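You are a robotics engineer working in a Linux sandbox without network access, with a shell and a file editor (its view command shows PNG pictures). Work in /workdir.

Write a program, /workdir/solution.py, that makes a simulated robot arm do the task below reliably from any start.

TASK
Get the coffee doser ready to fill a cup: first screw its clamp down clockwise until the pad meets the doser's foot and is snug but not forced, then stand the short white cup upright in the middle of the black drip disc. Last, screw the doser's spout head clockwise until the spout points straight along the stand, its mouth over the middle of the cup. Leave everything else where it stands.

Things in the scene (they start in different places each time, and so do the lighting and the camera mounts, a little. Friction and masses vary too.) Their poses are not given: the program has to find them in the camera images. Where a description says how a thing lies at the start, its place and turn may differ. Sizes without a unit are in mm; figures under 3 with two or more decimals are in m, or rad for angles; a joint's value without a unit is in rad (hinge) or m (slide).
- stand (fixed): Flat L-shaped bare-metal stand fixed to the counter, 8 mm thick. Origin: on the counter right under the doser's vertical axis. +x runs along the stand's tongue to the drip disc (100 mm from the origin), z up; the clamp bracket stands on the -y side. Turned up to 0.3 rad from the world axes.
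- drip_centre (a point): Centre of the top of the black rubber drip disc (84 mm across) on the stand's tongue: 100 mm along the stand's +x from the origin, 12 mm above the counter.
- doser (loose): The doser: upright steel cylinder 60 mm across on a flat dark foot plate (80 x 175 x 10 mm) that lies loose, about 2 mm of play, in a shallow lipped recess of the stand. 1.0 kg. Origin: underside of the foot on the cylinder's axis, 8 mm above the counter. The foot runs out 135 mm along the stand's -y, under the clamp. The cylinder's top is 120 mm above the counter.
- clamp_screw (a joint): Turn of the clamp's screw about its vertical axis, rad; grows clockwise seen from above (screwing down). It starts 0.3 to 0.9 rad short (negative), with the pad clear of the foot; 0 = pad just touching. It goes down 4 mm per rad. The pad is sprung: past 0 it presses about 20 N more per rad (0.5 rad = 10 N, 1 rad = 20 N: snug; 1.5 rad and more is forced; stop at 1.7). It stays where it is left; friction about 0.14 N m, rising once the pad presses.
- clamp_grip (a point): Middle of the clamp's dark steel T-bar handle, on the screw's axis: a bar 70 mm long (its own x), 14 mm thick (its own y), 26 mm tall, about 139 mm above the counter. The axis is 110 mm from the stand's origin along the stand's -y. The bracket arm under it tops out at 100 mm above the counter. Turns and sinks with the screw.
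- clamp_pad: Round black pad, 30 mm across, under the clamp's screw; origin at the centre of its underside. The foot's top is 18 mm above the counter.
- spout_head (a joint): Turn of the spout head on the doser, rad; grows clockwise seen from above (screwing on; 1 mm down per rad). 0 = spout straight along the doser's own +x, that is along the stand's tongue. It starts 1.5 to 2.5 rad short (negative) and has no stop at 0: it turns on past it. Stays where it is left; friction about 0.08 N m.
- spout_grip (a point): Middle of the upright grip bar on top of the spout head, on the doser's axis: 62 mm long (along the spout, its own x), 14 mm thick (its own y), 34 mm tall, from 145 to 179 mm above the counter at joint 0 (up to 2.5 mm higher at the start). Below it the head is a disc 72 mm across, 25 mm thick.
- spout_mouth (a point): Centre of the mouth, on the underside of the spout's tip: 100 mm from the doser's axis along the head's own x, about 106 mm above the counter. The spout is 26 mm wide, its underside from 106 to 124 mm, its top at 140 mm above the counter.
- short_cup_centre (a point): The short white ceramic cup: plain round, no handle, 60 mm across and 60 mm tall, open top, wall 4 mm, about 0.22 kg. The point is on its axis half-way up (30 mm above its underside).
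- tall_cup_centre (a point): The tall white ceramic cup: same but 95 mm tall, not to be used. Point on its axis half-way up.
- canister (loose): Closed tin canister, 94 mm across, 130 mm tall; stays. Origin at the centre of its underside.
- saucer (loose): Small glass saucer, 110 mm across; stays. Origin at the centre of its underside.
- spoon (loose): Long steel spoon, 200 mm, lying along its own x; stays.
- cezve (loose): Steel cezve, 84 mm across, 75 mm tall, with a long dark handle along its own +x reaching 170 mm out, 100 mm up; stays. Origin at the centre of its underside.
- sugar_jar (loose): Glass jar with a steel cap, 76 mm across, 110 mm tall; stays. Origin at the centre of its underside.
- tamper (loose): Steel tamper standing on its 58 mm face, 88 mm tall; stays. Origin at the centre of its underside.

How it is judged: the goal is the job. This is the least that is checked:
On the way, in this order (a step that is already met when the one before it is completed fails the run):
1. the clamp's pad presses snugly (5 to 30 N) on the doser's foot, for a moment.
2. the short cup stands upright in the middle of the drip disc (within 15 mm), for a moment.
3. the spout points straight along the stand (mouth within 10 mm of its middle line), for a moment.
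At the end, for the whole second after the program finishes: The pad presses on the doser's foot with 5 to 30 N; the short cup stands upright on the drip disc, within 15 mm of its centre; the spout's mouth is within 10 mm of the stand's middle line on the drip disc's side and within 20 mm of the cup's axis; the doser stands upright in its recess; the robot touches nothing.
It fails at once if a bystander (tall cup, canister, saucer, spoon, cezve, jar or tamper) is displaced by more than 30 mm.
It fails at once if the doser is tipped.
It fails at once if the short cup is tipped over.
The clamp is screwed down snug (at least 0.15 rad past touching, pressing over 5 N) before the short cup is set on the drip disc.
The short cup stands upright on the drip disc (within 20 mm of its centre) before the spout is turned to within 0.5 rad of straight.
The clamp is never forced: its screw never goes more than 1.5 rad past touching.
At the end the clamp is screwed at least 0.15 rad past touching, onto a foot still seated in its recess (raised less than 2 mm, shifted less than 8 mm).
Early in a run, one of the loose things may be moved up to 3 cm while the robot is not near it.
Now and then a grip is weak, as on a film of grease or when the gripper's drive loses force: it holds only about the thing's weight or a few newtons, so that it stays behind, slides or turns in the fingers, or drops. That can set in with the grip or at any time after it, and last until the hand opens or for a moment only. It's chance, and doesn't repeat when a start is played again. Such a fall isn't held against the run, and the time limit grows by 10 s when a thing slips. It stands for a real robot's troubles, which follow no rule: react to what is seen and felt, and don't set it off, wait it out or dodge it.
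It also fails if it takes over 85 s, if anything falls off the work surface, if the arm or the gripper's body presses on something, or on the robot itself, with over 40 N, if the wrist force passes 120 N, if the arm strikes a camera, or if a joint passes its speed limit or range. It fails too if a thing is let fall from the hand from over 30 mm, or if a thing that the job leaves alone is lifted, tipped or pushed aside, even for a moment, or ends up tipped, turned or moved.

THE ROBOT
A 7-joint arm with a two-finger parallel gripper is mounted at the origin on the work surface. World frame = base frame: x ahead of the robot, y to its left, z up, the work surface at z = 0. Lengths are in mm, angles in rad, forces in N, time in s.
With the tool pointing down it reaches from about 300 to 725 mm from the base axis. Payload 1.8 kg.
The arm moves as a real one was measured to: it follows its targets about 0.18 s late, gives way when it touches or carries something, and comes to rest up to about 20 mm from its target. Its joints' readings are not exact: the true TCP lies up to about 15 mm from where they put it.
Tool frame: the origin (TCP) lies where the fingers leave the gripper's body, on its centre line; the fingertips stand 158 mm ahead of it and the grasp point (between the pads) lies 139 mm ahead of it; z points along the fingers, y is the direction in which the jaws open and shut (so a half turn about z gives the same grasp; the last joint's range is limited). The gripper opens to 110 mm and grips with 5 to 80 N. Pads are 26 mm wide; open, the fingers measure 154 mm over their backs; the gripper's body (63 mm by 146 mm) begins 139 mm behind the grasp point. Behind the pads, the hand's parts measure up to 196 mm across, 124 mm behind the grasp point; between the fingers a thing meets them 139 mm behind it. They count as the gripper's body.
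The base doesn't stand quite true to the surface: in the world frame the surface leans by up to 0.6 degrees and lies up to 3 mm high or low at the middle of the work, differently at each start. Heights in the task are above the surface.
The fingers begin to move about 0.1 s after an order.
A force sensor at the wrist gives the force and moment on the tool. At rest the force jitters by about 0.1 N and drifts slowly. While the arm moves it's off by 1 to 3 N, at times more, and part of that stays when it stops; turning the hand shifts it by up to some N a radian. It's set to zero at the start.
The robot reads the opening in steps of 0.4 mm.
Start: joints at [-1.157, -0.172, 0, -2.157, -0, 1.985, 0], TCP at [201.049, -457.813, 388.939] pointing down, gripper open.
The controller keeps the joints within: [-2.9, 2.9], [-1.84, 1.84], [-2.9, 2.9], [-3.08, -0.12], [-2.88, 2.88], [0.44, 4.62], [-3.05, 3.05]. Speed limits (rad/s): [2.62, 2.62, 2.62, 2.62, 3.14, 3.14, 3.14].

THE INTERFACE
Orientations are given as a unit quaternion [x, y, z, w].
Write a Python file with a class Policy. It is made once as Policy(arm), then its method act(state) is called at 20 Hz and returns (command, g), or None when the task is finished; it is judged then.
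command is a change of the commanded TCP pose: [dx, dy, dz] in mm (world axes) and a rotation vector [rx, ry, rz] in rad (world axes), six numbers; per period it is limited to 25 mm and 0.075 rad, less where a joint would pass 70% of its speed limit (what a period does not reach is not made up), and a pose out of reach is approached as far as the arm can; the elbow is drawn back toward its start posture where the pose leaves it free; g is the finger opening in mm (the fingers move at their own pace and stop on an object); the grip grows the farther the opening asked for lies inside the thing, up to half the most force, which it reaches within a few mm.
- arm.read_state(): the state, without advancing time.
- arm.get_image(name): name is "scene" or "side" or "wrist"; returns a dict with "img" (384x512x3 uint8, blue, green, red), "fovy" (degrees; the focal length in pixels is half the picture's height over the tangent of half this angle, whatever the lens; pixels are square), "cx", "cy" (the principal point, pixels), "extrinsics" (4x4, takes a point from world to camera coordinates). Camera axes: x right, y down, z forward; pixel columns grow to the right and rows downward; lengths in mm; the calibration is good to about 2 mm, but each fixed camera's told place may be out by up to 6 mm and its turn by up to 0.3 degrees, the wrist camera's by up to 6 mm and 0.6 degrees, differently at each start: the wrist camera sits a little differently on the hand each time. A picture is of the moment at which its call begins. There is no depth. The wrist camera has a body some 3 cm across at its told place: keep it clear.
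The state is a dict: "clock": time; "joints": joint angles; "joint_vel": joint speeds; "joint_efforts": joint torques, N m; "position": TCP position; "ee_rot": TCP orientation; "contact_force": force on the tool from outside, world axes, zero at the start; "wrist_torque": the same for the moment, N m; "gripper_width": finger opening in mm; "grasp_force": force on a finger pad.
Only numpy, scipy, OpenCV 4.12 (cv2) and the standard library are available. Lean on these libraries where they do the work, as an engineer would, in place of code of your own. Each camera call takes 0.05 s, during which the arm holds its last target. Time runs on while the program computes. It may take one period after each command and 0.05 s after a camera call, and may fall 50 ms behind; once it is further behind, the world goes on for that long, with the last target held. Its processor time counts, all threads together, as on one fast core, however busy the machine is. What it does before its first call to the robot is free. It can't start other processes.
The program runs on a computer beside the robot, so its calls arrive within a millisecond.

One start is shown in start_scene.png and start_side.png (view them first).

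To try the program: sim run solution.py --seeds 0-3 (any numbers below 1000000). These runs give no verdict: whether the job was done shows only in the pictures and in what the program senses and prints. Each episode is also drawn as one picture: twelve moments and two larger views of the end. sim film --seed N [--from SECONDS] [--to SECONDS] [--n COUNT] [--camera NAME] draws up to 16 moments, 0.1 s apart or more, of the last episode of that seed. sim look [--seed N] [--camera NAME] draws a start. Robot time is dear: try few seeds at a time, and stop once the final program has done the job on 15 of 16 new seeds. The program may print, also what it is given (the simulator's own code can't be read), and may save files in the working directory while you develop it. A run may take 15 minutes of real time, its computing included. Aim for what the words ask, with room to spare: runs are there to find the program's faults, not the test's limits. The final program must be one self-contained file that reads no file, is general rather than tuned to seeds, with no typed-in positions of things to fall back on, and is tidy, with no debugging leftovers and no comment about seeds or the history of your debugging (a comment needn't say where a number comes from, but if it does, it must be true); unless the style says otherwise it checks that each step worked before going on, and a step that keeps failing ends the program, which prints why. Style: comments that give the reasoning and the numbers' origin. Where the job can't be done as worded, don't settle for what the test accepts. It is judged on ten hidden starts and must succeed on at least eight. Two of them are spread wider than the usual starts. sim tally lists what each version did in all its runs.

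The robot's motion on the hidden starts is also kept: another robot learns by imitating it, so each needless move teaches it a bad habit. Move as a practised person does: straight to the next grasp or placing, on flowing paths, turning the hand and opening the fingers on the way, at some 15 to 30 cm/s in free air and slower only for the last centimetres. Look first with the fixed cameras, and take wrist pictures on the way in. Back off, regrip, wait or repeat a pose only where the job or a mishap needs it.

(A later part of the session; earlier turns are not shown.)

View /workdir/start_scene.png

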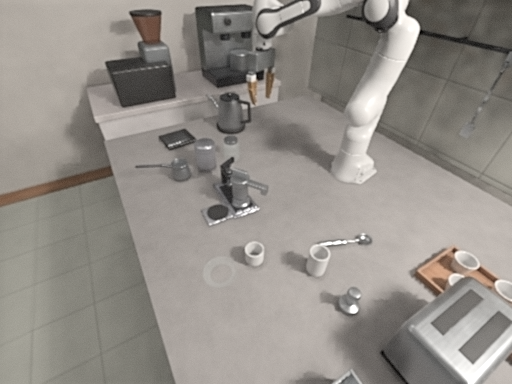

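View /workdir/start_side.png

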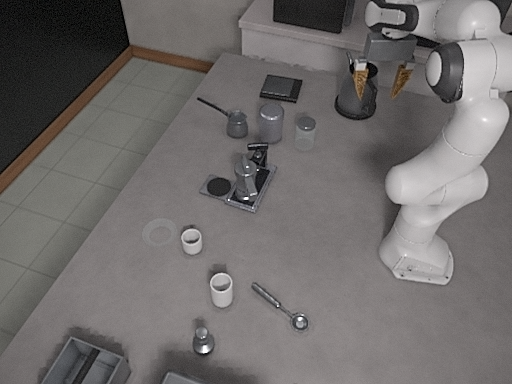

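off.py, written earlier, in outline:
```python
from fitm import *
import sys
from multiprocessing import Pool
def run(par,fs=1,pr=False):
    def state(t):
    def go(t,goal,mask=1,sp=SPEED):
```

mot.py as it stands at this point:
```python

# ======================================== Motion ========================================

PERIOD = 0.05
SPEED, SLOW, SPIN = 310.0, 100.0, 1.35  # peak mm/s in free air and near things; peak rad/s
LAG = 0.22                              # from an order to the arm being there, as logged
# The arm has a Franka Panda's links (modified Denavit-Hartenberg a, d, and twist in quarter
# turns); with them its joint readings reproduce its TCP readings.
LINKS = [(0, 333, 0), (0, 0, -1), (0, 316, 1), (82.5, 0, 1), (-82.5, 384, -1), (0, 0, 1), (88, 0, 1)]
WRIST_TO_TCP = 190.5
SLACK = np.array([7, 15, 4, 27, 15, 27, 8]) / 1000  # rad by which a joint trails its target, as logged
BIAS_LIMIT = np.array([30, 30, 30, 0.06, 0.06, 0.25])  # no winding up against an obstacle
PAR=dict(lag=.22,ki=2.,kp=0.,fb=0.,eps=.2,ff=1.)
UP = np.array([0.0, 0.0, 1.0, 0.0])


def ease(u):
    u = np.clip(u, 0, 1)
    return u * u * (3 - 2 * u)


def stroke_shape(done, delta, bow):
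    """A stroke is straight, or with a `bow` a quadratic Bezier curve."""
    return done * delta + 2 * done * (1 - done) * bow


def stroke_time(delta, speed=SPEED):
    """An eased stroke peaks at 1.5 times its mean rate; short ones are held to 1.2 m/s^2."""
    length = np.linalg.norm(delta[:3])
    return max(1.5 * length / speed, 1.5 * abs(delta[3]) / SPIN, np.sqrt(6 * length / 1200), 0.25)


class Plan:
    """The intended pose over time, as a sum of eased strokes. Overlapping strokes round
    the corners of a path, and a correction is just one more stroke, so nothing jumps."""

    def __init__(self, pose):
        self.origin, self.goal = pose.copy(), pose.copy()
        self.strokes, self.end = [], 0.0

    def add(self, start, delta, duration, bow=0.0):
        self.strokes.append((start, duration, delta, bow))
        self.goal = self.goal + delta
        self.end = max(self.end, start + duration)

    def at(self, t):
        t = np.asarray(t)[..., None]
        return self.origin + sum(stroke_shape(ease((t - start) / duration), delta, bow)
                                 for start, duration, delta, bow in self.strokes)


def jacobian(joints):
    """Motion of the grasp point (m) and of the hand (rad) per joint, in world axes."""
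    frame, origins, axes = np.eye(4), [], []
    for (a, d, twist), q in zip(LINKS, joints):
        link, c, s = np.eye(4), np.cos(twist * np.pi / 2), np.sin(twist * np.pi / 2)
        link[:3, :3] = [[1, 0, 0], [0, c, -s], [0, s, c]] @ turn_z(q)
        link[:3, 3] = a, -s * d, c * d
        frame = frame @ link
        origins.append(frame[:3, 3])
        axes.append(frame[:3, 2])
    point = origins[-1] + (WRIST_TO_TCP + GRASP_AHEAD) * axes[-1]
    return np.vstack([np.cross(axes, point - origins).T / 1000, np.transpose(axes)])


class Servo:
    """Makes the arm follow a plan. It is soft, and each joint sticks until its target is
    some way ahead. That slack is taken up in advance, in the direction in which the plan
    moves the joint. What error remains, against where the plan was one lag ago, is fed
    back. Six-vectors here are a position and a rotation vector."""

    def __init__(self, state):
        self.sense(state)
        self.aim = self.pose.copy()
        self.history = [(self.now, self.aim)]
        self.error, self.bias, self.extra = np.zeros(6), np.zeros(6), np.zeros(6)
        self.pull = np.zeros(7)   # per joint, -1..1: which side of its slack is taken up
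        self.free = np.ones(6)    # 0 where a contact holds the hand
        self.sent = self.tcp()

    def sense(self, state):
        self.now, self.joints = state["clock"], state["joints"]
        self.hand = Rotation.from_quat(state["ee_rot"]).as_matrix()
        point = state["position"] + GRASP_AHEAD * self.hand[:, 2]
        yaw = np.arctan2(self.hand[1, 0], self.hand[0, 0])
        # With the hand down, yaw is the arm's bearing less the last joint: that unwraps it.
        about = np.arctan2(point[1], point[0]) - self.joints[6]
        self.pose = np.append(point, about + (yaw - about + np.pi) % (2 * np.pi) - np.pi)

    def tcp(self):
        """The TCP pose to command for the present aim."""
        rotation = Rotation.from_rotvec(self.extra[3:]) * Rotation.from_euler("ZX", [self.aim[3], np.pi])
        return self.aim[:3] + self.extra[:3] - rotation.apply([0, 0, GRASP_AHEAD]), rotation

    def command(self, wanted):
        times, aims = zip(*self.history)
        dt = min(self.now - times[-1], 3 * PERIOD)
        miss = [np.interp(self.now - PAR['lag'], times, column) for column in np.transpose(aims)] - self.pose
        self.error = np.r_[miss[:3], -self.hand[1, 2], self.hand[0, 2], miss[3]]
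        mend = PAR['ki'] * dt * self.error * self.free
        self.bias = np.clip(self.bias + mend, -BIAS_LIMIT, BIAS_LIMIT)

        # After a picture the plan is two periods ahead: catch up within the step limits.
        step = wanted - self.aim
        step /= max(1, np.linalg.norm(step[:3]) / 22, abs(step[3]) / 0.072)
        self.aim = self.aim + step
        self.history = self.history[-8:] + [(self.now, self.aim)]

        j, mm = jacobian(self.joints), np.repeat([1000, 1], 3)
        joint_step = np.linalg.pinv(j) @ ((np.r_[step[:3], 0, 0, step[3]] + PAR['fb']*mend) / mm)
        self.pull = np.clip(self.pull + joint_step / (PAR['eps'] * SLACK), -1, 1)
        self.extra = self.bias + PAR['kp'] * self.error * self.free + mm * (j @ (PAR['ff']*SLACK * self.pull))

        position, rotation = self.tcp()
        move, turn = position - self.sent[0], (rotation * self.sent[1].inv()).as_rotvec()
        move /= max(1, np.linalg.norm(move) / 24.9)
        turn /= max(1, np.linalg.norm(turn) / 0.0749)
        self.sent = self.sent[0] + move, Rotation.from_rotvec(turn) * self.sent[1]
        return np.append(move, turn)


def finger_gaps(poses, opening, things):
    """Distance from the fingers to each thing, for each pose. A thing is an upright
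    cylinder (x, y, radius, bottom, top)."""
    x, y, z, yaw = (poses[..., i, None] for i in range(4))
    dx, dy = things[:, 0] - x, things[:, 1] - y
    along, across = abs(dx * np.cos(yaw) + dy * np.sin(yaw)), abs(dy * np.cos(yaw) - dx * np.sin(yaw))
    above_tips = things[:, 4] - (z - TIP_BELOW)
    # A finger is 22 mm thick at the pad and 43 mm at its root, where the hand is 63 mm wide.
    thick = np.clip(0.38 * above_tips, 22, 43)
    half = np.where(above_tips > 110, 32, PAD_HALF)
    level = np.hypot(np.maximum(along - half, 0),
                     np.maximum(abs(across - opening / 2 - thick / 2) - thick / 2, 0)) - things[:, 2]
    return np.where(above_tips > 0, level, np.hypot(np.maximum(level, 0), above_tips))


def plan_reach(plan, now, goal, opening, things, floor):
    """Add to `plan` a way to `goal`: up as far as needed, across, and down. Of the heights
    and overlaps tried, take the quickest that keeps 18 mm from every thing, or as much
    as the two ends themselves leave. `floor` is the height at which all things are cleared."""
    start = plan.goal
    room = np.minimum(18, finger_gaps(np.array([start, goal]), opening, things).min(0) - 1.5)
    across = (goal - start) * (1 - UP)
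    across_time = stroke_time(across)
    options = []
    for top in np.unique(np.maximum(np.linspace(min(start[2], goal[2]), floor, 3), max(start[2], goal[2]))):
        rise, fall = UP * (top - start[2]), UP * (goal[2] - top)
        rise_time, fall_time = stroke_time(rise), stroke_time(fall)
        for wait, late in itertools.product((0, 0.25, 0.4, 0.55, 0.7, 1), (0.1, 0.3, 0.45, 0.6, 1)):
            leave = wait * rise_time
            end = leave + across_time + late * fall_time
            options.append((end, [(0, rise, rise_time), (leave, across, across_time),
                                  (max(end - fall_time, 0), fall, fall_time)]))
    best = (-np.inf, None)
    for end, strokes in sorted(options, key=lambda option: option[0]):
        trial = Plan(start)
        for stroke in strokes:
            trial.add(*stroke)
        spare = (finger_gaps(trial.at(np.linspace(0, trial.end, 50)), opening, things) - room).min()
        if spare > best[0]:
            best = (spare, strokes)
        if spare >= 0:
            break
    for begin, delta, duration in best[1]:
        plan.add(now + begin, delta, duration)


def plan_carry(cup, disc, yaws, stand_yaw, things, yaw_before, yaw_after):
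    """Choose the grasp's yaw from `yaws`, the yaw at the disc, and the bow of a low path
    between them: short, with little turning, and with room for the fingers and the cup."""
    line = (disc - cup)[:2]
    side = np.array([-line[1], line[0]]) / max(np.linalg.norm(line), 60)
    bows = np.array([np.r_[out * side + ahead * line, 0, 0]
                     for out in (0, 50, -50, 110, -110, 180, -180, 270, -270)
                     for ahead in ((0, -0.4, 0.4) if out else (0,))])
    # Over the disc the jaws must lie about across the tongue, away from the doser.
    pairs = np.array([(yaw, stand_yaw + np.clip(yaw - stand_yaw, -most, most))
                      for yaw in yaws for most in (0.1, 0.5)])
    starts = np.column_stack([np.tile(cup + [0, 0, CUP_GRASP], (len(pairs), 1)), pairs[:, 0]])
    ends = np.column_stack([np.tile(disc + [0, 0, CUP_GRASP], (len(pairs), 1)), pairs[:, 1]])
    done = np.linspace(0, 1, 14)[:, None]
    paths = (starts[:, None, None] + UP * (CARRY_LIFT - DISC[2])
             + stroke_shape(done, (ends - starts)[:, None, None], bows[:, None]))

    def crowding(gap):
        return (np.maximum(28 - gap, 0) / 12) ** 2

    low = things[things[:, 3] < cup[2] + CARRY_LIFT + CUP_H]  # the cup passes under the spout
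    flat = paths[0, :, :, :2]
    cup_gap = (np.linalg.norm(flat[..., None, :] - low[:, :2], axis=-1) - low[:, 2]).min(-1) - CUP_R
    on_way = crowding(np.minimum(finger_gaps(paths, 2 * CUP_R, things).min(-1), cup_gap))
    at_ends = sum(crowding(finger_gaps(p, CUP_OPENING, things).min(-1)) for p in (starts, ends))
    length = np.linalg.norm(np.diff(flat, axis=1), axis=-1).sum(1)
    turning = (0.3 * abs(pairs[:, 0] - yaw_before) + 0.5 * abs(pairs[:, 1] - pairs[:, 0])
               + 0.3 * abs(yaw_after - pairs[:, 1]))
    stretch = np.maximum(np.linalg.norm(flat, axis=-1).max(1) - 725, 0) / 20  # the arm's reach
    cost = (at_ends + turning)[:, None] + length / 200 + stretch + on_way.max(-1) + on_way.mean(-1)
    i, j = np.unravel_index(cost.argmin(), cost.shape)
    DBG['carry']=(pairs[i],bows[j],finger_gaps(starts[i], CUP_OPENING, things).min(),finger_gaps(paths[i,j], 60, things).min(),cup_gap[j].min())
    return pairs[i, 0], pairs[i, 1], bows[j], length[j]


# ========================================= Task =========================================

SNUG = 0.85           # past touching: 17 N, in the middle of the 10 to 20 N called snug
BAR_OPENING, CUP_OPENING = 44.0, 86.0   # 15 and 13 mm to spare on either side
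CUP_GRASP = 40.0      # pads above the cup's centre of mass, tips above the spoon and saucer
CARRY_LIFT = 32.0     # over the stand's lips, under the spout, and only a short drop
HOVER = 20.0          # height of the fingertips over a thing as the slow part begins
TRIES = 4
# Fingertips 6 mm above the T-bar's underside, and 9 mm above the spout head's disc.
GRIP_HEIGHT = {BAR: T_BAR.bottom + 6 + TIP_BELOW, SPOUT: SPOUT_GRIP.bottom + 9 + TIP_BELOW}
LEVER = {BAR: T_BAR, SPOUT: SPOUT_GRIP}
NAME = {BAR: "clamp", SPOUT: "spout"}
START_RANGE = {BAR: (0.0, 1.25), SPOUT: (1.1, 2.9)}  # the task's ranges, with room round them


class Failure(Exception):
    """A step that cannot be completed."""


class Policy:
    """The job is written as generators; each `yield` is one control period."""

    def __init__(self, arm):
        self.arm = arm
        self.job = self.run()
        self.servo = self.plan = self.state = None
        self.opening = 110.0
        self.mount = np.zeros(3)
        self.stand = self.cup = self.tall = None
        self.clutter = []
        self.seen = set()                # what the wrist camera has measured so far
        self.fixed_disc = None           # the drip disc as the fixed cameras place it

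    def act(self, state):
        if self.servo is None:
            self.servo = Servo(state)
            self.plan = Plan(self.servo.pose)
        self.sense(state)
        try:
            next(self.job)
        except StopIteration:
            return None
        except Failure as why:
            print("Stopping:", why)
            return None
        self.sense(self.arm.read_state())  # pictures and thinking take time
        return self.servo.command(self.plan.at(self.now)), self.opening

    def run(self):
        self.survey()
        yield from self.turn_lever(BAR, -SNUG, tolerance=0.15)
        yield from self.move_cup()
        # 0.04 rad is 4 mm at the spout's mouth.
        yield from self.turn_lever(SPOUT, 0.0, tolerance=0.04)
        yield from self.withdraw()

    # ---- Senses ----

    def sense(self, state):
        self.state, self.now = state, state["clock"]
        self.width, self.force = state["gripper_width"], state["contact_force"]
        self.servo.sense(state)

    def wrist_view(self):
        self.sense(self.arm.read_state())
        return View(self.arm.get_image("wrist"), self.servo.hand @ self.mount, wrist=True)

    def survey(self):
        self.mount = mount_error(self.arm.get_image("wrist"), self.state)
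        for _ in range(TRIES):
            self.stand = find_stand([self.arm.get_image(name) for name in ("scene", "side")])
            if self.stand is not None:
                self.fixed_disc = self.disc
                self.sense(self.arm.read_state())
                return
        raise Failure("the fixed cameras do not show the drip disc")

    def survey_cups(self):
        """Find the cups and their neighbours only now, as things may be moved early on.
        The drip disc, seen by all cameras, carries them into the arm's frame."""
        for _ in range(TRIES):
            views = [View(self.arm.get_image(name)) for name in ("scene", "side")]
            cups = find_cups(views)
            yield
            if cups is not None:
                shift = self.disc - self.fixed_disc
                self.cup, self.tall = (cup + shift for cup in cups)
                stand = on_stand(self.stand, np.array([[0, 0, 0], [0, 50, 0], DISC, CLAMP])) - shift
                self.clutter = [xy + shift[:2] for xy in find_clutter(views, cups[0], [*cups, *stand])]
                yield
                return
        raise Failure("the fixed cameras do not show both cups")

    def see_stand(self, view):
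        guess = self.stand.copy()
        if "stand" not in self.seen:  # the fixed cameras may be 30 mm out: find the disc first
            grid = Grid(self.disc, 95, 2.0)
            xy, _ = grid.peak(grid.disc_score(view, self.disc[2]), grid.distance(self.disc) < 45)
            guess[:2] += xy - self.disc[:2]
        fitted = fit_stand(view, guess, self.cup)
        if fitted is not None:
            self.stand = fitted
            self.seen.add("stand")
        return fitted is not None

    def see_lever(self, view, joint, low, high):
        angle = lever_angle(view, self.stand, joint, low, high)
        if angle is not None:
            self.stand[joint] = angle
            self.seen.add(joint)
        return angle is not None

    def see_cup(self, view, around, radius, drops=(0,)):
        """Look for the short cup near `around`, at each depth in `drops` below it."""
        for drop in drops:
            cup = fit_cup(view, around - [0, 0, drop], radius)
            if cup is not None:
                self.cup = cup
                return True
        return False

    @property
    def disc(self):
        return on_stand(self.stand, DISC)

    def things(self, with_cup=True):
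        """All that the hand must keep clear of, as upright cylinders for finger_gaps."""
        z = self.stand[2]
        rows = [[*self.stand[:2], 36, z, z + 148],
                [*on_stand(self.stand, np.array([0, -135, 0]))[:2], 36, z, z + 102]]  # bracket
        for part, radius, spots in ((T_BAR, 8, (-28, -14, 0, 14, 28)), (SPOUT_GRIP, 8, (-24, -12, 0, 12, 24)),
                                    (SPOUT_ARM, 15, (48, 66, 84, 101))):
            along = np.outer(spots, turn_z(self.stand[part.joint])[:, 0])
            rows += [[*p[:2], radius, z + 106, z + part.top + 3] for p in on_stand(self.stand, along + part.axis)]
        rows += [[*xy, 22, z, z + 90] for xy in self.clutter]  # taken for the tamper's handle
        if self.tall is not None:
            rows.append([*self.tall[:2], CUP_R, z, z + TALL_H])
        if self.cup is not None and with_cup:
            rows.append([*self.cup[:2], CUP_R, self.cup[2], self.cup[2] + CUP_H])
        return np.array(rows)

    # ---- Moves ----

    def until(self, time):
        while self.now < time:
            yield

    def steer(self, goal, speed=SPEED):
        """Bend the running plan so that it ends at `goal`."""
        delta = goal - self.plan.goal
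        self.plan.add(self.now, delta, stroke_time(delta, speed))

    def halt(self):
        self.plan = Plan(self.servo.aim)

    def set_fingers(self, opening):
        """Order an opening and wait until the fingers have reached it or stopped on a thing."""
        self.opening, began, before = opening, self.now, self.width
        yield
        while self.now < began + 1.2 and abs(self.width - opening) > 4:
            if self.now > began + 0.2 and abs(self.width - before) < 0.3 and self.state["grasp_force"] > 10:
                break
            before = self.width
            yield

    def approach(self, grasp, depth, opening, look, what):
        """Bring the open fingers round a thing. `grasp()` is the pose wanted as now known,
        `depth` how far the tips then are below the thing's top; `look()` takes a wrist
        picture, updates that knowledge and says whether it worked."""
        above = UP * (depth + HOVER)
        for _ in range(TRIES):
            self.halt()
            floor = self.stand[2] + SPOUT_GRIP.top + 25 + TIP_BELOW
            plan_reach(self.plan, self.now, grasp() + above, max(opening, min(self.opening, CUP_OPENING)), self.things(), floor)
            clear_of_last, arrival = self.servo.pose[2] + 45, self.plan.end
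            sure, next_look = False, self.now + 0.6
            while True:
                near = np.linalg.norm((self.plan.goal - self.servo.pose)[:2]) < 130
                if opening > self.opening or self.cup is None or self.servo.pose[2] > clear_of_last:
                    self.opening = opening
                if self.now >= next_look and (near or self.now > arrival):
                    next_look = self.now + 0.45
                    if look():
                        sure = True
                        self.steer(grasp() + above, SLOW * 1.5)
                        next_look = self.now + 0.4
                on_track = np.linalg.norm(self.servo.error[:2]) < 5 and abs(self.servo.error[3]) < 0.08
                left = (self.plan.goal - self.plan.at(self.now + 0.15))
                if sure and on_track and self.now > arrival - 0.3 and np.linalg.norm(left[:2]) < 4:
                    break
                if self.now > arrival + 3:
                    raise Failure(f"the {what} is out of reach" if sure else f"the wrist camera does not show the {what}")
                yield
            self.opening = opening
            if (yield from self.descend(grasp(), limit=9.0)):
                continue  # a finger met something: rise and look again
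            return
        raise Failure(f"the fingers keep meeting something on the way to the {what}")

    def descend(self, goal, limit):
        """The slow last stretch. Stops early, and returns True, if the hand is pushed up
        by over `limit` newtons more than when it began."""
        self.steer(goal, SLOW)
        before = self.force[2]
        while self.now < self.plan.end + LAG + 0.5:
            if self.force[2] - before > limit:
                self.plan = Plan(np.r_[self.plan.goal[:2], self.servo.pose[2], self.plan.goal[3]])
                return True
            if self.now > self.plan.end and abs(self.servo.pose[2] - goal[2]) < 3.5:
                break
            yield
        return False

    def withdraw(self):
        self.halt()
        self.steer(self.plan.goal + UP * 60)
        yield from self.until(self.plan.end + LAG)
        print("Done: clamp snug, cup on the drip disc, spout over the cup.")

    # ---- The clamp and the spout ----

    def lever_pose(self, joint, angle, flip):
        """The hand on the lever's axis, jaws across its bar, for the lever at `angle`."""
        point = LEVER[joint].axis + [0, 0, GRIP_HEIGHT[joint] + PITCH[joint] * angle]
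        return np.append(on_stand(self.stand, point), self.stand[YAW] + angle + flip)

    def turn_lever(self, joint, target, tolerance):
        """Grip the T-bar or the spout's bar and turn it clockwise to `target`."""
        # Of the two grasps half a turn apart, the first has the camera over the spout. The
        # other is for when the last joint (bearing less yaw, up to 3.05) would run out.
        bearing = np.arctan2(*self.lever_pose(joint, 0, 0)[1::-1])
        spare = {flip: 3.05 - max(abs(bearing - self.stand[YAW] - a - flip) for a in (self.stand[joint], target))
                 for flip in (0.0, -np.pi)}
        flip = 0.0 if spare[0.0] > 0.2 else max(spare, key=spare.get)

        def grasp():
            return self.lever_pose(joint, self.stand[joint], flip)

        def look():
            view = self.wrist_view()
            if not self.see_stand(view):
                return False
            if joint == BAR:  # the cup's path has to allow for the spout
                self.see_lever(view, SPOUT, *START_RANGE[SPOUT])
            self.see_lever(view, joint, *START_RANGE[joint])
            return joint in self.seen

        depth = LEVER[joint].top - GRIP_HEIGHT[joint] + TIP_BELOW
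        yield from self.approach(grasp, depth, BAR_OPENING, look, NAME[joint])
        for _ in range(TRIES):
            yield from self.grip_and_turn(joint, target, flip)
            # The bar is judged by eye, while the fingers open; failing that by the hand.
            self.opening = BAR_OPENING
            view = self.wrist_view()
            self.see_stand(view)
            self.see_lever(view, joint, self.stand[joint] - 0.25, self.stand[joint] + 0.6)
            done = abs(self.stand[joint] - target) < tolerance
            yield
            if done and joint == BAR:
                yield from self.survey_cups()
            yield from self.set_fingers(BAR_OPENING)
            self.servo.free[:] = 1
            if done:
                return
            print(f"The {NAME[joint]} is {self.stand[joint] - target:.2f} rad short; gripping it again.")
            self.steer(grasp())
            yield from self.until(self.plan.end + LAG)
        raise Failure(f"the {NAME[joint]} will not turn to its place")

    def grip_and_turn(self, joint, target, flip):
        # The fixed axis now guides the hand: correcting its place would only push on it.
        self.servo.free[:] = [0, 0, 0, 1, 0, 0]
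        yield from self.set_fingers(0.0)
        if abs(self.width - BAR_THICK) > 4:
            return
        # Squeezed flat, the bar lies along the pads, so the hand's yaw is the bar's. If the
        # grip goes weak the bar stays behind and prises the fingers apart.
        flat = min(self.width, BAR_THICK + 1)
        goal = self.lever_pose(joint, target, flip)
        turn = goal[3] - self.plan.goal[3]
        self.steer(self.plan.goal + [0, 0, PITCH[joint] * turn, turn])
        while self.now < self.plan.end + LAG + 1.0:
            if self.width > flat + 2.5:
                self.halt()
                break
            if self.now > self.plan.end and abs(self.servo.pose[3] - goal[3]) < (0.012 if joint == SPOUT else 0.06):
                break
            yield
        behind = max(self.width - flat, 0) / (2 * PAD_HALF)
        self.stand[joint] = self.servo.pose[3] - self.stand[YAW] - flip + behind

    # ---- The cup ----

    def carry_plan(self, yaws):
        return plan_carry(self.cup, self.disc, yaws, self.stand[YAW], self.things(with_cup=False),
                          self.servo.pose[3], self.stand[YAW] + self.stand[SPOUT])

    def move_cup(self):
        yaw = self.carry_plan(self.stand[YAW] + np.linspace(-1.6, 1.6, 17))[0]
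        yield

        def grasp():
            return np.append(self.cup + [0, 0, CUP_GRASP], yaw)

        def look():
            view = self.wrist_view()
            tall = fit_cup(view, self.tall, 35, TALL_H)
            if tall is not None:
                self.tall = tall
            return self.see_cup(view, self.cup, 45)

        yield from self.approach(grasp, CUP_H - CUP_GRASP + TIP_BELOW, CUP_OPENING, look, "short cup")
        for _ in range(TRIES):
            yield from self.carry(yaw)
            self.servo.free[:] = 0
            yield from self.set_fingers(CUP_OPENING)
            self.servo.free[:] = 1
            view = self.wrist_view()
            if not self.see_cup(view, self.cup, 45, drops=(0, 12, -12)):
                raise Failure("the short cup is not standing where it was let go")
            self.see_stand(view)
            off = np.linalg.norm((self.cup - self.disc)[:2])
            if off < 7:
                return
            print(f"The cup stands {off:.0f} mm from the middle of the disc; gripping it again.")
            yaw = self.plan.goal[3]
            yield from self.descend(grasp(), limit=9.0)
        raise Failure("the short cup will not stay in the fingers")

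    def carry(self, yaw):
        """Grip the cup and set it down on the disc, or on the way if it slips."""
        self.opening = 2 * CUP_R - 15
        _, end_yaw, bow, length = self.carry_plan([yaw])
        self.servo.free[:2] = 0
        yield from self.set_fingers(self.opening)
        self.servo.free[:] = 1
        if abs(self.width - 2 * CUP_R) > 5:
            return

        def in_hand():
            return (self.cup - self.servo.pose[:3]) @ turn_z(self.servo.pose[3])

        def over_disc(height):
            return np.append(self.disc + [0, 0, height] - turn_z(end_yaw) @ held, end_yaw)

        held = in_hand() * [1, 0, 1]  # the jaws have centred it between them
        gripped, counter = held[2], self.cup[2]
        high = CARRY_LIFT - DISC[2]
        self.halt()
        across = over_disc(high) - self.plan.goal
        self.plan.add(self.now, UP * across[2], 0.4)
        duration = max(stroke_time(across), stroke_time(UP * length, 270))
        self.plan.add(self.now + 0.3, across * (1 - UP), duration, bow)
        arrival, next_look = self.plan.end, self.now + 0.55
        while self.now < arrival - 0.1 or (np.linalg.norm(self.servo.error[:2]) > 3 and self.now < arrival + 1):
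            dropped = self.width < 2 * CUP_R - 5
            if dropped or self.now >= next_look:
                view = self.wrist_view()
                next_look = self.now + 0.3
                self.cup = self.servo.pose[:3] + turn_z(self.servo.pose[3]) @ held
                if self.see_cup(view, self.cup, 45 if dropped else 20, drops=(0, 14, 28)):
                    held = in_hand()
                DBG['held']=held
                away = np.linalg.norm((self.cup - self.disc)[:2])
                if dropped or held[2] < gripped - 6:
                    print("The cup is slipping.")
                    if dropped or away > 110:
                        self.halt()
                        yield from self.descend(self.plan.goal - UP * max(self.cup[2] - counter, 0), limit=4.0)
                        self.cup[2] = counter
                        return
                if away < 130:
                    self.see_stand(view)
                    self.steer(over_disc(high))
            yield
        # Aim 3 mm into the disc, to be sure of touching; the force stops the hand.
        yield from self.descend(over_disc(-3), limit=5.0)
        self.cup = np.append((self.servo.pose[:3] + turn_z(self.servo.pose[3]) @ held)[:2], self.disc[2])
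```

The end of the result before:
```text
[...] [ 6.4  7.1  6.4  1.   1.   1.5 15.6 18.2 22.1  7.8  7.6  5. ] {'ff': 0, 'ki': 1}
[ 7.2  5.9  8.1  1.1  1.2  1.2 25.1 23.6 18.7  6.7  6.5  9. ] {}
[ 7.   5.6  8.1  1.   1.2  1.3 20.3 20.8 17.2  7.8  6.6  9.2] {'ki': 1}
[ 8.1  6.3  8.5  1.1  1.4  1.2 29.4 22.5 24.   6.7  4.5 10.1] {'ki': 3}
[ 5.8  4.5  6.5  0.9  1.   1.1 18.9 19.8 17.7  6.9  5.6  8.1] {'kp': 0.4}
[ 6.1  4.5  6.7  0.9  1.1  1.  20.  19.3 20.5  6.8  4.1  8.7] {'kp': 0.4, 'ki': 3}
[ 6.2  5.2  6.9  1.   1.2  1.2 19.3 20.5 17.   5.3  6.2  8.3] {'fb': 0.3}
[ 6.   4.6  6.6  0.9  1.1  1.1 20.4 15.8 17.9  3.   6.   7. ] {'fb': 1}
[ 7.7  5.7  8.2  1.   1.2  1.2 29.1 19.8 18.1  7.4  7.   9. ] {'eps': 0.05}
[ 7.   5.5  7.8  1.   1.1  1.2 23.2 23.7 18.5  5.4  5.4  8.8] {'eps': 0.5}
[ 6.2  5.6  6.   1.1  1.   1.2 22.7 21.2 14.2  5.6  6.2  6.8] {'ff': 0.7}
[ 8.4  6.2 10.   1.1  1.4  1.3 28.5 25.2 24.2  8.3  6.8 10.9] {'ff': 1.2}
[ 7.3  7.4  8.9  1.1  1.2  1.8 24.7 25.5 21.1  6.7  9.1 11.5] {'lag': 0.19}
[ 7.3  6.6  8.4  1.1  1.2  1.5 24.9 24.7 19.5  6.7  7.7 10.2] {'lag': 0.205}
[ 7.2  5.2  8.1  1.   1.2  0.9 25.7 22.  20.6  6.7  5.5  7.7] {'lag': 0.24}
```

```bash
cd /workdir; export OMP_NUM_THREADS=1; python3 -c "
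from off import *
run(dict(ff=.5,ki=1,lag=.24),1,True)" | head -100; python3 off.py "[dict(ff=f,lag=l,ki=2,kp=kp,fb=fb) for f in (.35,.5,.65) for l in (.24,.27) for kp in (0,.5) for fb in (0,.5)]"
```

```text
0.00 [ 200.8 -457.3  245.1   -1.2] [ 0.   0.   0.  -0.5 -0.2  0. ]
0.10 [ 200.8 -457.2  244.9   -1.2] [ 0.  -0.   0.1 -0.5 -0.2  0. ]
0.20 [ 201.  -457.1  244.8   -1.2] [-0.2 -0.2  0.3 -0.5 -0.2 -0. ]
0.30 [ 202.4 -455.7  244.    -1.1] [-0.8 -0.7  1.  -0.6 -0.3 -0.2]
0.40 [ 206.3 -451.8  242.1   -1.1] [-0.4  0.2  3.  -0.8 -0.5 -0.1]
0.50 [ 213.6 -445.1  240.1   -1.1] [ 0.1  2.   5.  -1.  -0.6  0.1]
0.60 [ 224.3 -434.9  238.9   -1. ] [ 0.3  3.8  6.1 -1.1 -0.8  0.4]
0.70 [ 237.9 -421.3  238.9   -1. ] [ 0.1  5.1  6.1 -1.  -1.   0.6]
0.80 [ 254.4 -404.1  239.8   -0.9] [-0.6  5.2  5.3 -0.9 -1.   0.7]
0.90 [ 273.4 -383.5  241.    -0.8] [-1.9  4.   4.1 -0.9 -0.8  1. ]
1.00 [ 293.4 -360.6  242.2   -0.7] [-2.9  2.   2.8 -0.9 -0.5  1.2]
1.10 [ 313.2 -336.7  243.3   -0.6] [-2.7  0.2  1.7 -0.8 -0.3  1.3]
1.20 [ 332.3 -312.8  244.1   -0.5] [-1.2 -1.   1.  -0.5 -0.4  1.3]
1.30 [ 351.  -289.3  244.6   -0.3] [ 1.  -1.6  0.5 -0.2 -0.6  1.1]
1.40 [ 369.2 -266.   244.4   -0.2] [ 3.4 -2.2  0.6  0.1 -0.8  0.9]
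1.50 [ 386.5 -243.6  244.2   -0.1] [ 6.1 -2.7  0.8  0.5 -0.7  0.8]
1.60 [ 404.1 -223.8  245.9    0. ] [ 7.3 -1.7 -0.9  1.1 -0.3  0.6]
1.70 [ 421.8 -205.9  248.6    0.1] [ 7.1 -0.4 -3.5  1.6  0.2  0.5]
1.80 [ 438.2 -189.3  249.8    0.2] [ 6.2  0.1 -4.9  1.9  0.7  0.3]
1.90 [ 450.8 -173.8  243.9    0.3] [ 6.8 -0.8 -4.3  1.7  0.7  0.2]
2.00 [ 460.2 -160.5  230.3    0.3] [ 7.9 -2.5 -3.1  1.1  0.3  0.1]
2.10 [ 469.3 -151.   212.9    0.4] [ 6.3 -3.9 -3.2  0.5  0.1  0. ]
2.20 [ 475.7 -145.5  193.2    0.4] [ 3.7 -5.1 -2.9 -0.3 -0.1  0. ]
2.30 [ 478.7 -143.1  175.1    0.4] [ 1.3 -6.9  0.6 -0.9 -0.4 -0.2]
2.40 [ 479.6 -142.7  160.9    0.4] [ 0.4 -7.3  5.  -1.3 -0.6 -0.3]
2.50 [ 479.6 -143.3  151.     0.4] [ 0.4 -6.7  6.6 -1.3 -0.7 -0.5]
2.60 [ 479.3 -143.8  145.7    0.4] [ 0.7 -6.2  7.  -1.2 -0.8 -0.7]
2.70 [ 479.4 -143.9  144.4    0.4] [ 0.6 -6.1  7.6 -1.1 -0.7 -0.8]
2.80 [ 479.9 -143.8  144.4    0.4] [ 0.1 -6.2  7.6 -1.1 -0.6 -0.8]
2.90 [ 480.3 -143.8  144.5    0.4] [-0.3 -6.2  7.5 -1.1 -0.6 -0.9]
3.00 [ 480.5 -143.9  144.6    0.4] [-0.5 -6.1  7.4 -1.  -0.6 -0.9]
3.10 [ 480.7 -144.2  144.7    0.4] [-0.7 -5.8  7.3 -1.  -0.5 -0.8]
3.20 [ 480.7 -144.9  144.8    0.4] [-0.7 -5.1  7.2 -1.  -0.5 -0.3]
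3.30 [ 480.7 -146.1  145.2    0.4] [-0.7 -3.9  6.8 -0.9 -0.4 -0.2]
3.40 [ 480.7 -147.8  145.9    0.3] [-0.7 -2.2  6.1 -0.8 -0.3 -0.3]
3.50 [ 480.9 -149.1  147.3    0.2] [-0.9 -0.9  4.7 -0.7 -0.2 -0.7]
3.60 [ 481.5 -149.9  149.1    0.1] [-1.5 -0.1  2.9 -0.5  0.  -1.1]
3.70 [ 482.2 -150.4  151.2    0. ] [-2.2  0.4  0.8 -0.3  0.2 -1.5]
3.80 [ 482.9 -150.7  153.2   -0.1] [-2.9  0.7 -1.2 -0.1  0.4 -1.9]
3.90 [ 483.4 -150.9  154.6   -0.2] [-3.4  0.9 -2.6 -0.   0.6 -2.1]
4.00 [ 483.6 -151.   155.2   -0.4] [-3.6  1.  -3.2  0.1  0.6 -2.2]
4.10 [ 483.6 -151.1  155.2   -0.5] [-3.6  1.1 -3.2  0.1  0.6 -2.2]
4.20 [ 483.5 -151.3  155.2   -0.6] [-3.5  1.3 -3.2  0.2  0.6 -2.2]
4.30 [ 483.4 -151.6  155.1   -0.7] [-3.4  1.6 -3.1  0.2  0.6 -2. ]
4.40 [ 483.2 -151.8  155.    -0.8] [-3.2  1.8 -3.   0.2  0.6 -1.7]
4.50 [ 483.1 -152.   154.9   -0.9] [-3.1  2.  -2.9  0.3  0.5 -1.4]
4.60 [ 482.9 -152.2  154.8   -1. ] [-2.9  2.2 -2.8  0.3  0.5 -0.9]
4.70 [ 482.8 -152.3  154.7   -1. ] [-2.8  2.3 -2.7  0.3  0.5 -0.2]
4.80 [ 482.7 -152.3  154.6   -1. ] [-2.7  2.3 -2.6  0.3  0.5  0.7]
4.90 [ 482.5 -152.3  154.5   -1. ] [-2.5  2.3 -2.5  0.3  0.5  1.2]
5.00 [ 482.4 -152.3  154.4   -1. ] [-2.4  2.3 -2.4  0.3  0.5  1.3]
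5.10 [ 482.3 -152.2  154.3   -1. ] [-2.3  2.2 -2.3  0.3  0.5  1.4]
5.20 [ 482.3 -152.4  154.7   -1. ] [-2.3  2.4 -2.5  0.4  0.5  1.4]
5.30 [ 483.6 -153.9  159.2   -1. ] [-3.6  3.9 -1.7  0.6  0.7  1.3]
5.40 [ 484.4 -155.7  169.9   -1. ] [-4.4  5.7  0.9  0.9  0.7  1.1]
5.50 [ 484.7 -156.5  185.6   -1. ] [-4.7  6.6  2.5  1.1  0.6  0.7]
5.60 [ 485.4 -153.3  203.5   -1. ] [-5.   5.9  2.1  1.2  0.6  0.6]
5.70 [ 486.9 -144.9  219.4   -1. ] [-5.4  5.  -0.3  1.   0.8  0.8]
5.80 [ 487.3 -131.1  227.5   -1. ] [-3.8  3.3 -2.6  0.6  0.8  1. ]
5.90 [ 487.4 -113.1  228.9   -0.9] [-1.4  1.5 -3.9  0.3  0.4  1.1]
6.00 [489.  -92.7 227.6  -0.9] [ 0.1  0.9 -2.6  0.2 -0.1  0.9]
6.10 [491.4 -70.1 226.   -0.8] [ 1.2  1.1 -1.   0.3 -0.4  0.7]
6.20 [493.8 -44.9 224.6  -0.8] [ 2.7  1.3  0.4  0.4 -0.6  0.6]
6.30 [495.4 -17.8 223.3  -0.7] [ 5.5  1.6  1.7  0.5 -0.7  0.6]
6.40 [497.3  10.2 223.7  -0.7] [ 8.   2.6  1.3  0.8 -0.6  0.7]
6.50 [501.4  39.9 226.5  -0.6] [ 8.6  2.8 -1.5  0.9 -0.2  0.8]
6.60 [506.1  71.4 229.4  -0.5] [ 8.7  1.9 -4.4  0.8  0.3  1.1]
6.70 [511.1 100.4 231.4  -0.4] [ 8.3  3.4 -6.4  1.2  0.7  0.8]
6.80 [517.5 125.4 232.4  -0.4] [ 6.7  8.5 -7.4  2.3  1.3  0. ]
6.90 [525.4 149.  232.8  -0.3] [ 3.3 14.  -7.8  3.6  2.1 -0.9]
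7.00 [532.9 174.5 232.7  -0.2] [ 0.1 16.1 -7.7  4.1  2.7 -1.5]
7.10 [537.8 202.5 231.7  -0.2] [-0.9 13.7 -6.7  3.5  2.8 -1.5]
7.20 [540.4 230.8 230.3  -0.1] [ 0.2  8.5 -5.3  2.2  2.2 -1. ]
7.30 [542.7 256.4 228.1  -0.1] [ 1.   3.  -3.2  0.7  1.5 -0.5]
7.40 [546.9 276.9 223.1  -0. ] [-0.6 -0.8 -3.  -0.3  1.2 -0.2]
7.50 [547.2 287.8 209.   -0. ] [ 1.   0.9 -2.7 -0.1  0.5 -0.3]
7.60 [545.9 293.3 186.8   0. ] [ 3.6  3.4 -0.5  0.4 -0.4 -0.5]
7.70 [545.9 299.  162.5   0. ] [ 4.1  0.9  0.6  0.1 -1.2 -0.6]
7.80 [545.5 304.  137.6   0. ] [ 4.5 -4.   2.3 -0.7 -2.  -0.5]
7.90 [544.9 306.9 113.6   0. ] [ 5.1 -6.9  3.9 -1.3 -2.5 -0.1]
8.00 [544.7 307.3  92.5  -0. ] [ 5.3 -7.3  5.2 -1.6 -2.6  0.1]
8.10 [544.7 306.5  76.6  -0. ] [ 5.3 -6.5  7.7 -1.5 -2.5  0.1]
8.20 [544.8 305.9  65.4  -0. ] [ 5.2 -5.9  9.4 -1.4 -2.3  0.1]
8.30 [544.8 305.7  57.1  -0. ] [ 5.2 -5.7  7.8 -1.3 -2.1  0.2]
8.40 [544.8 305.5  50.2  -0. ] [ 5.2 -5.5  5.2 -1.2 -1.9  0.4]
8.50 [544.9 304.9  44.3  -0. ] [ 5.1 -4.9  3.2 -1.1 -1.6  0.4]
8.60 [545.2 304.3  39.7  -0. ] [ 4.8 -4.3  2.4 -0.9 -1.4  0.4]
8.70 [545.4 303.8  37.1  -0. ] [ 4.6 -3.8  2.9 -0.8 -1.3  0.4]
8.80 [545.9 303.6  35.9  -0. ] [ 4.1 -3.6  4.1 -0.7 -1.2  0.4]
8.90 [546.4 303.4  35.   -0. ] [ 3.6 -3.4  5.  -0.7 -1.1  0.4]
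9.00 [546.8 303.2  34.3  -0. ] [ 3.2 -3.2  5.7 -0.6 -1.   0.3]
9.10 [547.2 303.   33.7  -0. ] [ 2.8 -3.   6.3 -0.5 -0.9  0.3]
9.20 [548.  302.7  34.6  -0. ] [ 2.  -2.7  5.6 -0.5 -0.7  0.3]
9.30 [551.2 302.2  40.1  -0. ] [-1.2 -2.2  5.2 -0.5 -0.2  0. ]
9.40 [555.  302.7  50.2   0. ] [-5.  -2.7  6.  -0.6  0.5 -0.1]
9.50 [556.4 302.8  61.9  -0. ] [-6.4 -3.   5.2 -0.8  0.8  0.1]
9.60 [558.  301.6  71.3  -0. ] [-7.4 -5.5  0.7 -1.1  1.   0.2]
9.70 [562.1 295.2  77.1  -0. ] [-9.9 -9.5 -5.1 -1.2  1.4  0. ]
9.80 [566.1 280.2  78.8   0. ] [-11.5 -10.5  -6.8  -0.9   1.5  -0.3]
9.90 [569.2 257.7  77.7   0. ] [-11.5  -8.9  -5.7  -0.5   1.2  -0.4]
[ 5.9  4.4  4.   1.   0.9  0.8 20.3 16.2 11.1  7.3  3.9  4. ] {'ff': 0.35, 'lag': 0.24, 'ki': 2, 'kp': 0, 'fb': 0}
[ 4.9  4.3  3.9  1.   0.9  0.8 13.1 16.  12.9  5.6  3.5  5.1] {'ff': 0.35, 'lag': 0.24, 'ki': 2, 'kp': 0, 'fb': 0.5}
[ 4.1  3.5  3.3  0.8  0.7  0.8 13.6 14.3  8.1  4.4  2.7  3. ] {'ff': 0.35, 'lag': 0.24, 'ki': 2, 'kp': 0.5, 'fb': 0}
[ 3.6  3.4  3.2  0.8  0.7  0.7 11.  14.   9.1  3.3  2.6  3.4] {'ff': 0.35, 'lag': 0.24, 'ki': 2, 'kp': 0.5, 'fb': 0.5}
[ 5.9  4.   3.3  0.9  0.9  0.6 20.3 15.4  9.4  7.3  3.4  3.4] {'ff': 0.35, 'lag': 0.27, 'ki': 2, 'kp': 0, 'fb': 0}
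[ 5.   3.9  3.1  0.9  0.8  0.6 13.1 15.2  9.5  5.8  3.1  4.8] {'ff': 0.35, 'lag': 0.27, 'ki': 2, 'kp': 0, 'fb': 0.5}
[ 4.2  3.3  2.6  0.8  0.7  0.6 13.7 12.6  7.4  5.   2.3  2.3] {'ff': 0.35, 'lag': 0.27, 'ki': 2, 'kp': 0.5, 'fb': 0}
[ 3.6  3.2  2.4  0.8  0.7  0.6 11.  12.4  6.8  3.7  2.   3.1] {'ff': 0.35, 'lag': 0.27, 'ki': 2, 'kp': 0.5, 'fb': 0.5}
[ 6.   4.5  4.3  1.   0.9  0.8 21.8 17.9 10.4  6.4  4.2  4.3] {'ff': 0.5, 'lag': 0.24, 'ki': 2, 'kp': 0, 'fb': 0}
[ 4.7  4.2  3.9  1.   0.9  0.8 12.8 17.3 11.5  4.4  3.8  5.4] {'ff': 0.5, 'lag': 0.24, 'ki': 2, 'kp': 0, 'fb': 0.5}
[ 4.2  3.6  3.5  0.8  0.7  0.8 15.5 15.5  9.9  4.4  3.1  3.7] {'ff': 0.5, 'lag': 0.24, 'ki': 2, 'kp': 0.5, 'fb': 0}
[ 3.5  3.4  3.2  0.8  0.7  0.7 11.5 14.6  8.3  2.9  2.5  3.5] {'ff': 0.5, 'lag': 0.24, 'ki': 2, 'kp': 0.5, 'fb': 0.5}
[ 6.1  4.2  4.3  1.   0.9  0.6 22.  16.4 11.   6.5  3.9  3.5] {'ff': 0.5, 'lag': 0.27, 'ki': 2, 'kp': 0, 'fb': 0}
[ 4.8  4.   3.7  0.9  0.9  0.6 12.3 16.1 10.8  4.4  3.4  5. ] {'ff': 0.5, 'lag': 0.27, 'ki': 2, 'kp': 0, 'fb': 0.5}
[ 4.3  3.4  3.2  0.8  0.7  0.6 14.8 13.5  8.6  4.8  2.7  2.6] {'ff': 0.5, 'lag': 0.27, 'ki': 2, 'kp': 0.5, 'fb': 0}
[ 3.6  3.3  2.8  0.8  0.7  0.6 11.5 12.8  7.4  3.3  2.3  3. ] {'ff': 0.5, 'lag': 0.27, 'ki': 2, 'kp': 0.5, 'fb': 0.5}
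[ 6.2  4.7  5.1  1.   1.   0.8 22.9 19.5 11.7  5.8  4.6  5.1] {'ff': 0.65, 'lag': 0.24, 'ki': 2, 'kp': 0, 'fb': 0}
[ 4.8  4.2  4.4  1.   0.9  0.8 14.8 18.  12.1  3.8  4.2  5.8] {'ff': 0.65, 'lag': 0.24, 'ki': 2, 'kp': 0, 'fb': 0.5}
[ 4.4  3.6  4.1  0.8  0.8  0.8 16.1 16.5 11.6  4.6  3.9  4.5] {'ff': 0.65, 'lag': 0.24, 'ki': 2, 'kp': 0.5, 'fb': 0}
[ 3.6  3.5  3.5  0.8  0.7  0.7 10.7 14.1  8.8  3.1  3.6  3.9] {'ff': 0.65, 'lag': 0.24, 'ki': 2, 'kp': 0.5, 'fb': 0.5}
[ 6.3  4.5  5.5  1.   1.   0.6 23.4 17.9 14.7  5.9  4.6  4. ] {'ff': 0.65, 'lag': 0.27, 'ki': 2, 'kp': 0, 'fb': 0}
[ 4.9  4.2  4.7  0.9  0.9  0.6 13.4 16.9 13.3  3.6  3.8  5.3] {'ff': 0.65, 'lag': 0.27, 'ki': 2, 'kp': 0, 'fb': 0.5}
[ 4.6  3.6  4.2  0.8  0.8  0.6 16.1 14.4 11.2  4.8  3.3  3.4] {'ff': 0.65, 'lag': 0.27, 'ki': 2, 'kp': 0.5, 'fb': 0}
[ 3.8  3.5  3.5  0.8  0.7  0.6 12.1 13.7  9.4  3.2  2.7  3.1] {'ff': 0.65, 'lag': 0.27, 'ki': 2, 'kp': 0.5, 'fb': 0.5}
Exception ignored on flushing sys.stdout:
BrokenPipeError: [Errno 32] Broken pipe
```

```bash
cd /workdir; export OMP_NUM_THREADS=1; python3 - <<'E'
s=open('mot.py').read()
s=s.replace("""        self.error = np.r_[miss[:3], -self.hand[1, 2], self.hand[0, 2], miss[3]]
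""","""        before, self.error = self.error, np.r_[miss[:3], -self.hand[1, 2], self.hand[0, 2], miss[3]]
        rate = (self.error - before) / max(dt, PERIOD)
""").replace("PAR['kp'] * self.error * self.free","(PAR['kp'] * self.error + PAR['kd']*rate) * self.free")
open('mot.py','w').write(s)
E
python3 off.py "[dict(ff=f,lag=.26,ki=ki,kp=kp,fb=fb,kd=kd) for f in (0,.45) for kp,kd in ((.5,.05),(.8,.1),(1.2,.15),(1.2,.22)) for ki in (2,4) for fb in (0,.4) if f or not fb]"
```

```text
[ 3.8  2.9  2.7  0.7  0.6  0.5  9.6 10.5  9.7  5.2  1.3  2.9] {'ff': 0, 'lag': 0.26, 'ki': 2, 'kp': 0.5, 'fb': 0, 'kd': 0.05}
[ 3.8  2.9  3.   0.7  0.6  0.5 11.2 12.1  8.2  3.6  1.1  2.4] {'ff': 0, 'lag': 0.26, 'ki': 4, 'kp': 0.5, 'fb': 0, 'kd': 0.05}
[ 22.2  64.7  11.9  12.7   4.4  10.8  88.8 175.   61.5   5.6  61.2   5.9] {'ff': 0, 'lag': 0.26, 'ki': 2, 'kp': 0.8, 'fb': 0, 'kd': 0.1}
[ 23.   67.   13.   13.1   4.6  11.2  89.2 172.9  50.1  14.   70.3  10.7] {'ff': 0, 'lag': 0.26, 'ki': 4, 'kp': 0.8, 'fb': 0, 'kd': 0.1}
[ 27.6  69.9  13.7  13.6   5.3  12.6  94.1 174.1  63.7  40.  105.2  11.4] {'ff': 0, 'lag': 0.26, 'ki': 2, 'kp': 1.2, 'fb': 0, 'kd': 0.15}
[ 27.1  68.7  14.4  13.4   5.4  12.7  93.8 173.2  61.4  37.5 105.7  13. ] {'ff': 0, 'lag': 0.26, 'ki': 4, 'kp': 1.2, 'fb': 0, 'kd': 0.15}
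[ 30.6  81.1  18.6  15.5   5.9  15.1  95.4 206.6  73.5  38.2  97.3  12.4] {'ff': 0, 'lag': 0.26, 'ki': 2, 'kp': 1.2, 'fb': 0, 'kd': 0.22}
[ 29.9  80.6  18.7  15.4   6.   15.3  93.1 207.5  75.3  36.7  99.6  13.3] {'ff': 0, 'lag': 0.26, 'ki': 4, 'kp': 1.2, 'fb': 0, 'kd': 0.22}
[ 3.8  2.8  2.7  0.6  0.7  0.5 12.2 11.5  6.9  4.1  2.1  2.3] {'ff': 0.45, 'lag': 0.26, 'ki': 2, 'kp': 0.5, 'fb': 0, 'kd': 0.05}
[ 3.3  2.7  2.4  0.6  0.6  0.5  9.4 11.4  6.9  3.2  1.8  2.7] {'ff': 0.45, 'lag': 0.26, 'ki': 2, 'kp': 0.5, 'fb': 0.4, 'kd': 0.05}
[ 3.9  3.   2.8  0.7  0.7  0.5 13.8 14.4  9.   4.2  2.2  3.1] {'ff': 0.45, 'lag': 0.26, 'ki': 4, 'kp': 0.5, 'fb': 0, 'kd': 0.05}
[ 3.2  2.9  2.4  0.7  0.6  0.5 10.  12.7  6.6  2.1  1.8  2.4] {'ff': 0.45, 'lag': 0.26, 'ki': 4, 'kp': 0.5, 'fb': 0.4, 'kd': 0.05}
[ 22.5  66.5  11.8  13.    4.4  11.1  91.5 174.7  61.6  16.3  72.1   9.7] {'ff': 0.45, 'lag': 0.26, 'ki': 2, 'kp': 0.8, 'fb': 0, 'kd': 0.1}
[ 22.1  64.7  11.6  12.7   4.4  10.7  86.2 175.4  65.1  19.6  71.9   8.9] {'ff': 0.45, 'lag': 0.26, 'ki': 2, 'kp': 0.8, 'fb': 0.4, 'kd': 0.1}
[ 22.8  67.1  12.4  13.2   4.6  11.2  89.3 173.3  49.8   4.7  65.2   8.4] {'ff': 0.45, 'lag': 0.26, 'ki': 4, 'kp': 0.8, 'fb': 0, 'kd': 0.1}
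[ 23.   66.4  12.6  13.    4.6  11.1  89.7 171.6  53.2  19.3  73.6   4.8] {'ff': 0.45, 'lag': 0.26, 'ki': 4, 'kp': 0.8, 'fb': 0.4, 'kd': 0.1}
[ 27.2  69.6  13.7  13.5   5.2  12.7  97.4 174.6  63.4  35.6 108.6  11.8] {'ff': 0.45, 'lag': 0.26, 'ki': 2, 'kp': 1.2, 'fb': 0, 'kd': 0.15}
[ 27.4  70.2  13.8  13.6   5.3  12.7  97.4 173.6  60.6  21.2  86.5  10.2] {'ff': 0.45, 'lag': 0.26, 'ki': 2, 'kp': 1.2, 'fb': 0.4, 'kd': 0.15}
[ 27.5  69.5  13.3  13.7   5.4  12.9  91.6 172.6  53.3  28.4  89.9  13.2] {'ff': 0.45, 'lag': 0.26, 'ki': 4, 'kp': 1.2, 'fb': 0, 'kd': 0.15}
[ 30.2  79.6  16.8  15.6   6.1  14.1 102.3 195.4  55.8  33.1 105.4  15.3] {'ff': 0.45, 'lag': 0.26, 'ki': 4, 'kp': 1.2, 'fb': 0.4, 'kd': 0.15}
[ 30.9  83.6  18.8  16.    6.   16.1  95.8 210.8  76.1  35.5  91.3  15.1] {'ff': 0.45, 'lag': 0.26, 'ki': 2, 'kp': 1.2, 'fb': 0, 'kd': 0.22}
[ 30.7  83.1  18.4  16.    6.   15.9  97.8 208.3  72.1  32.9  90.1  12.9] {'ff': 0.45, 'lag': 0.26, 'ki': 2, 'kp': 1.2, 'fb': 0.4, 'kd': 0.22}
[ 30.9  82.6  18.6  16.    6.2  16.   95.3 209.1  72.   30.2  89.9  13.7] {'ff': 0.45, 'lag': 0.26, 'ki': 4, 'kp': 1.2, 'fb': 0, 'kd': 0.22}
[ 31.9  83.8  18.9  16.2   6.4  16.   97.7 207.5  68.9  33.2  89.7  14.7] {'ff': 0.45, 'lag': 0.26, 'ki': 4, 'kp': 1.2, 'fb': 0.4, 'kd': 0.22}
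```

```bash
cd /workdir; export OMP_NUM_THREADS=1; sed -i "s/PAR\['kd'\]\*rate/PAR['kd']*rate*[1,1,1,PAR['r'],PAR['r'],1]/" mot.py; python3 off.py "[dict(ff=0,lag=l,ki=ki,kp=kp,kd=kd,r=r) for l in (.26,.29) for kp,kd,r in ((.5,0,0),(.5,.05,1),(.6,.07,.5),(.6,.1,0)) for ki in (3,4.5)]"
```

```text
[ 6.7 30.8  6.2  6.   1.3  4.2 23.8 92.6 27.8  7.2 44.9  6.5] {'ff': 0, 'lag': 0.26, 'ki': 3, 'kp': 0.5, 'kd': 0, 'r': 0}
[12.  33.7  7.1  6.6  2.4  4.9 51.7 98.8 32.6 14.3 20.   7.5] {'ff': 0, 'lag': 0.26, 'ki': 4.5, 'kp': 0.5, 'kd': 0, 'r': 0}
[ 3.6  2.8  2.8  0.7  0.6  0.5 10.2 10.8  9.   4.5  1.3  2.5] {'ff': 0, 'lag': 0.26, 'ki': 3, 'kp': 0.5, 'kd': 0.05, 'r': 1}
[ 4.1  3.1  3.2  0.7  0.6  0.6 13.3 13.2  9.2  3.7  2.1  2.4] {'ff': 0, 'lag': 0.26, 'ki': 4.5, 'kp': 0.5, 'kd': 0.05, 'r': 1}
[ 3.7  2.9  2.6  0.7  0.6  0.5 11.8 11.5  8.4  4.3  1.8  2.2] {'ff': 0, 'lag': 0.26, 'ki': 3, 'kp': 0.6, 'kd': 0.07, 'r': 0.5}
[11.8 35.3  7.6  6.8  2.3  5.1 47.4 98.4 40.9 10.5 50.9  7.2] {'ff': 0, 'lag': 0.26, 'ki': 4.5, 'kp': 0.6, 'kd': 0.07, 'r': 0.5}
[ 8.  31.9  6.3  5.9  1.5  3.9 30.7 94.4 28.3 10.5 36.2  4.7] {'ff': 0, 'lag': 0.26, 'ki': 3, 'kp': 0.6, 'kd': 0.1, 'r': 0}
[14.7 35.4  6.5  6.4  2.6  4.5 54.3 93.8 24.5  5.5 33.9  5.3] {'ff': 0, 'lag': 0.26, 'ki': 4.5, 'kp': 0.6, 'kd': 0.1, 'r': 0}
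[ 4.2  3.7  2.5  0.8  0.6  0.7 12.4 15.1  7.6  5.6  3.   4.2] {'ff': 0, 'lag': 0.29, 'ki': 3, 'kp': 0.5, 'kd': 0, 'r': 0}
[ 13.2  56.9   7.7  10.8   2.7   7.7  56.9 170.9  37.2  15.3  51.9   8. ] {'ff': 0, 'lag': 0.29, 'ki': 4.5, 'kp': 0.5, 'kd': 0, 'r': 0}
[ 3.7  3.2  2.1  0.7  0.6  0.6 10.9 12.2  7.1  4.9  2.5  3.5] {'ff': 0, 'lag': 0.29, 'ki': 3, 'kp': 0.5, 'kd': 0.05, 'r': 1}
[ 3.9  3.2  2.3  0.7  0.6  0.6 12.3 12.5  6.8  4.6  3.1  3.1] {'ff': 0, 'lag': 0.29, 'ki': 4.5, 'kp': 0.5, 'kd': 0.05, 'r': 1}
[ 6.  28.6  5.4  5.5  1.1  3.6 20.9 95.1 30.8  6.2 20.3  4.7] {'ff': 0, 'lag': 0.29, 'ki': 3, 'kp': 0.6, 'kd': 0.07, 'r': 0.5}
[11.6 35.4  6.9  6.8  2.2  5.1 46.3 98.2 38.1 10.9 54.   7.5] {'ff': 0, 'lag': 0.29, 'ki': 4.5, 'kp': 0.6, 'kd': 0.07, 'r': 0.5}
[ 6.3 30.6  6.2  5.7  1.2  3.6 19.8 92.8 30.2  6.3 38.3  5.4] {'ff': 0, 'lag': 0.29, 'ki': 3, 'kp': 0.6, 'kd': 0.1, 'r': 0}
[14.9 35.5  6.   6.4  2.6  4.5 54.6 97.3 22.2  7.1 35.6  5. ] {'ff': 0, 'lag': 0.29, 'ki': 4.5, 'kp': 0.6, 'kd': 0.1, 'r': 0}
```

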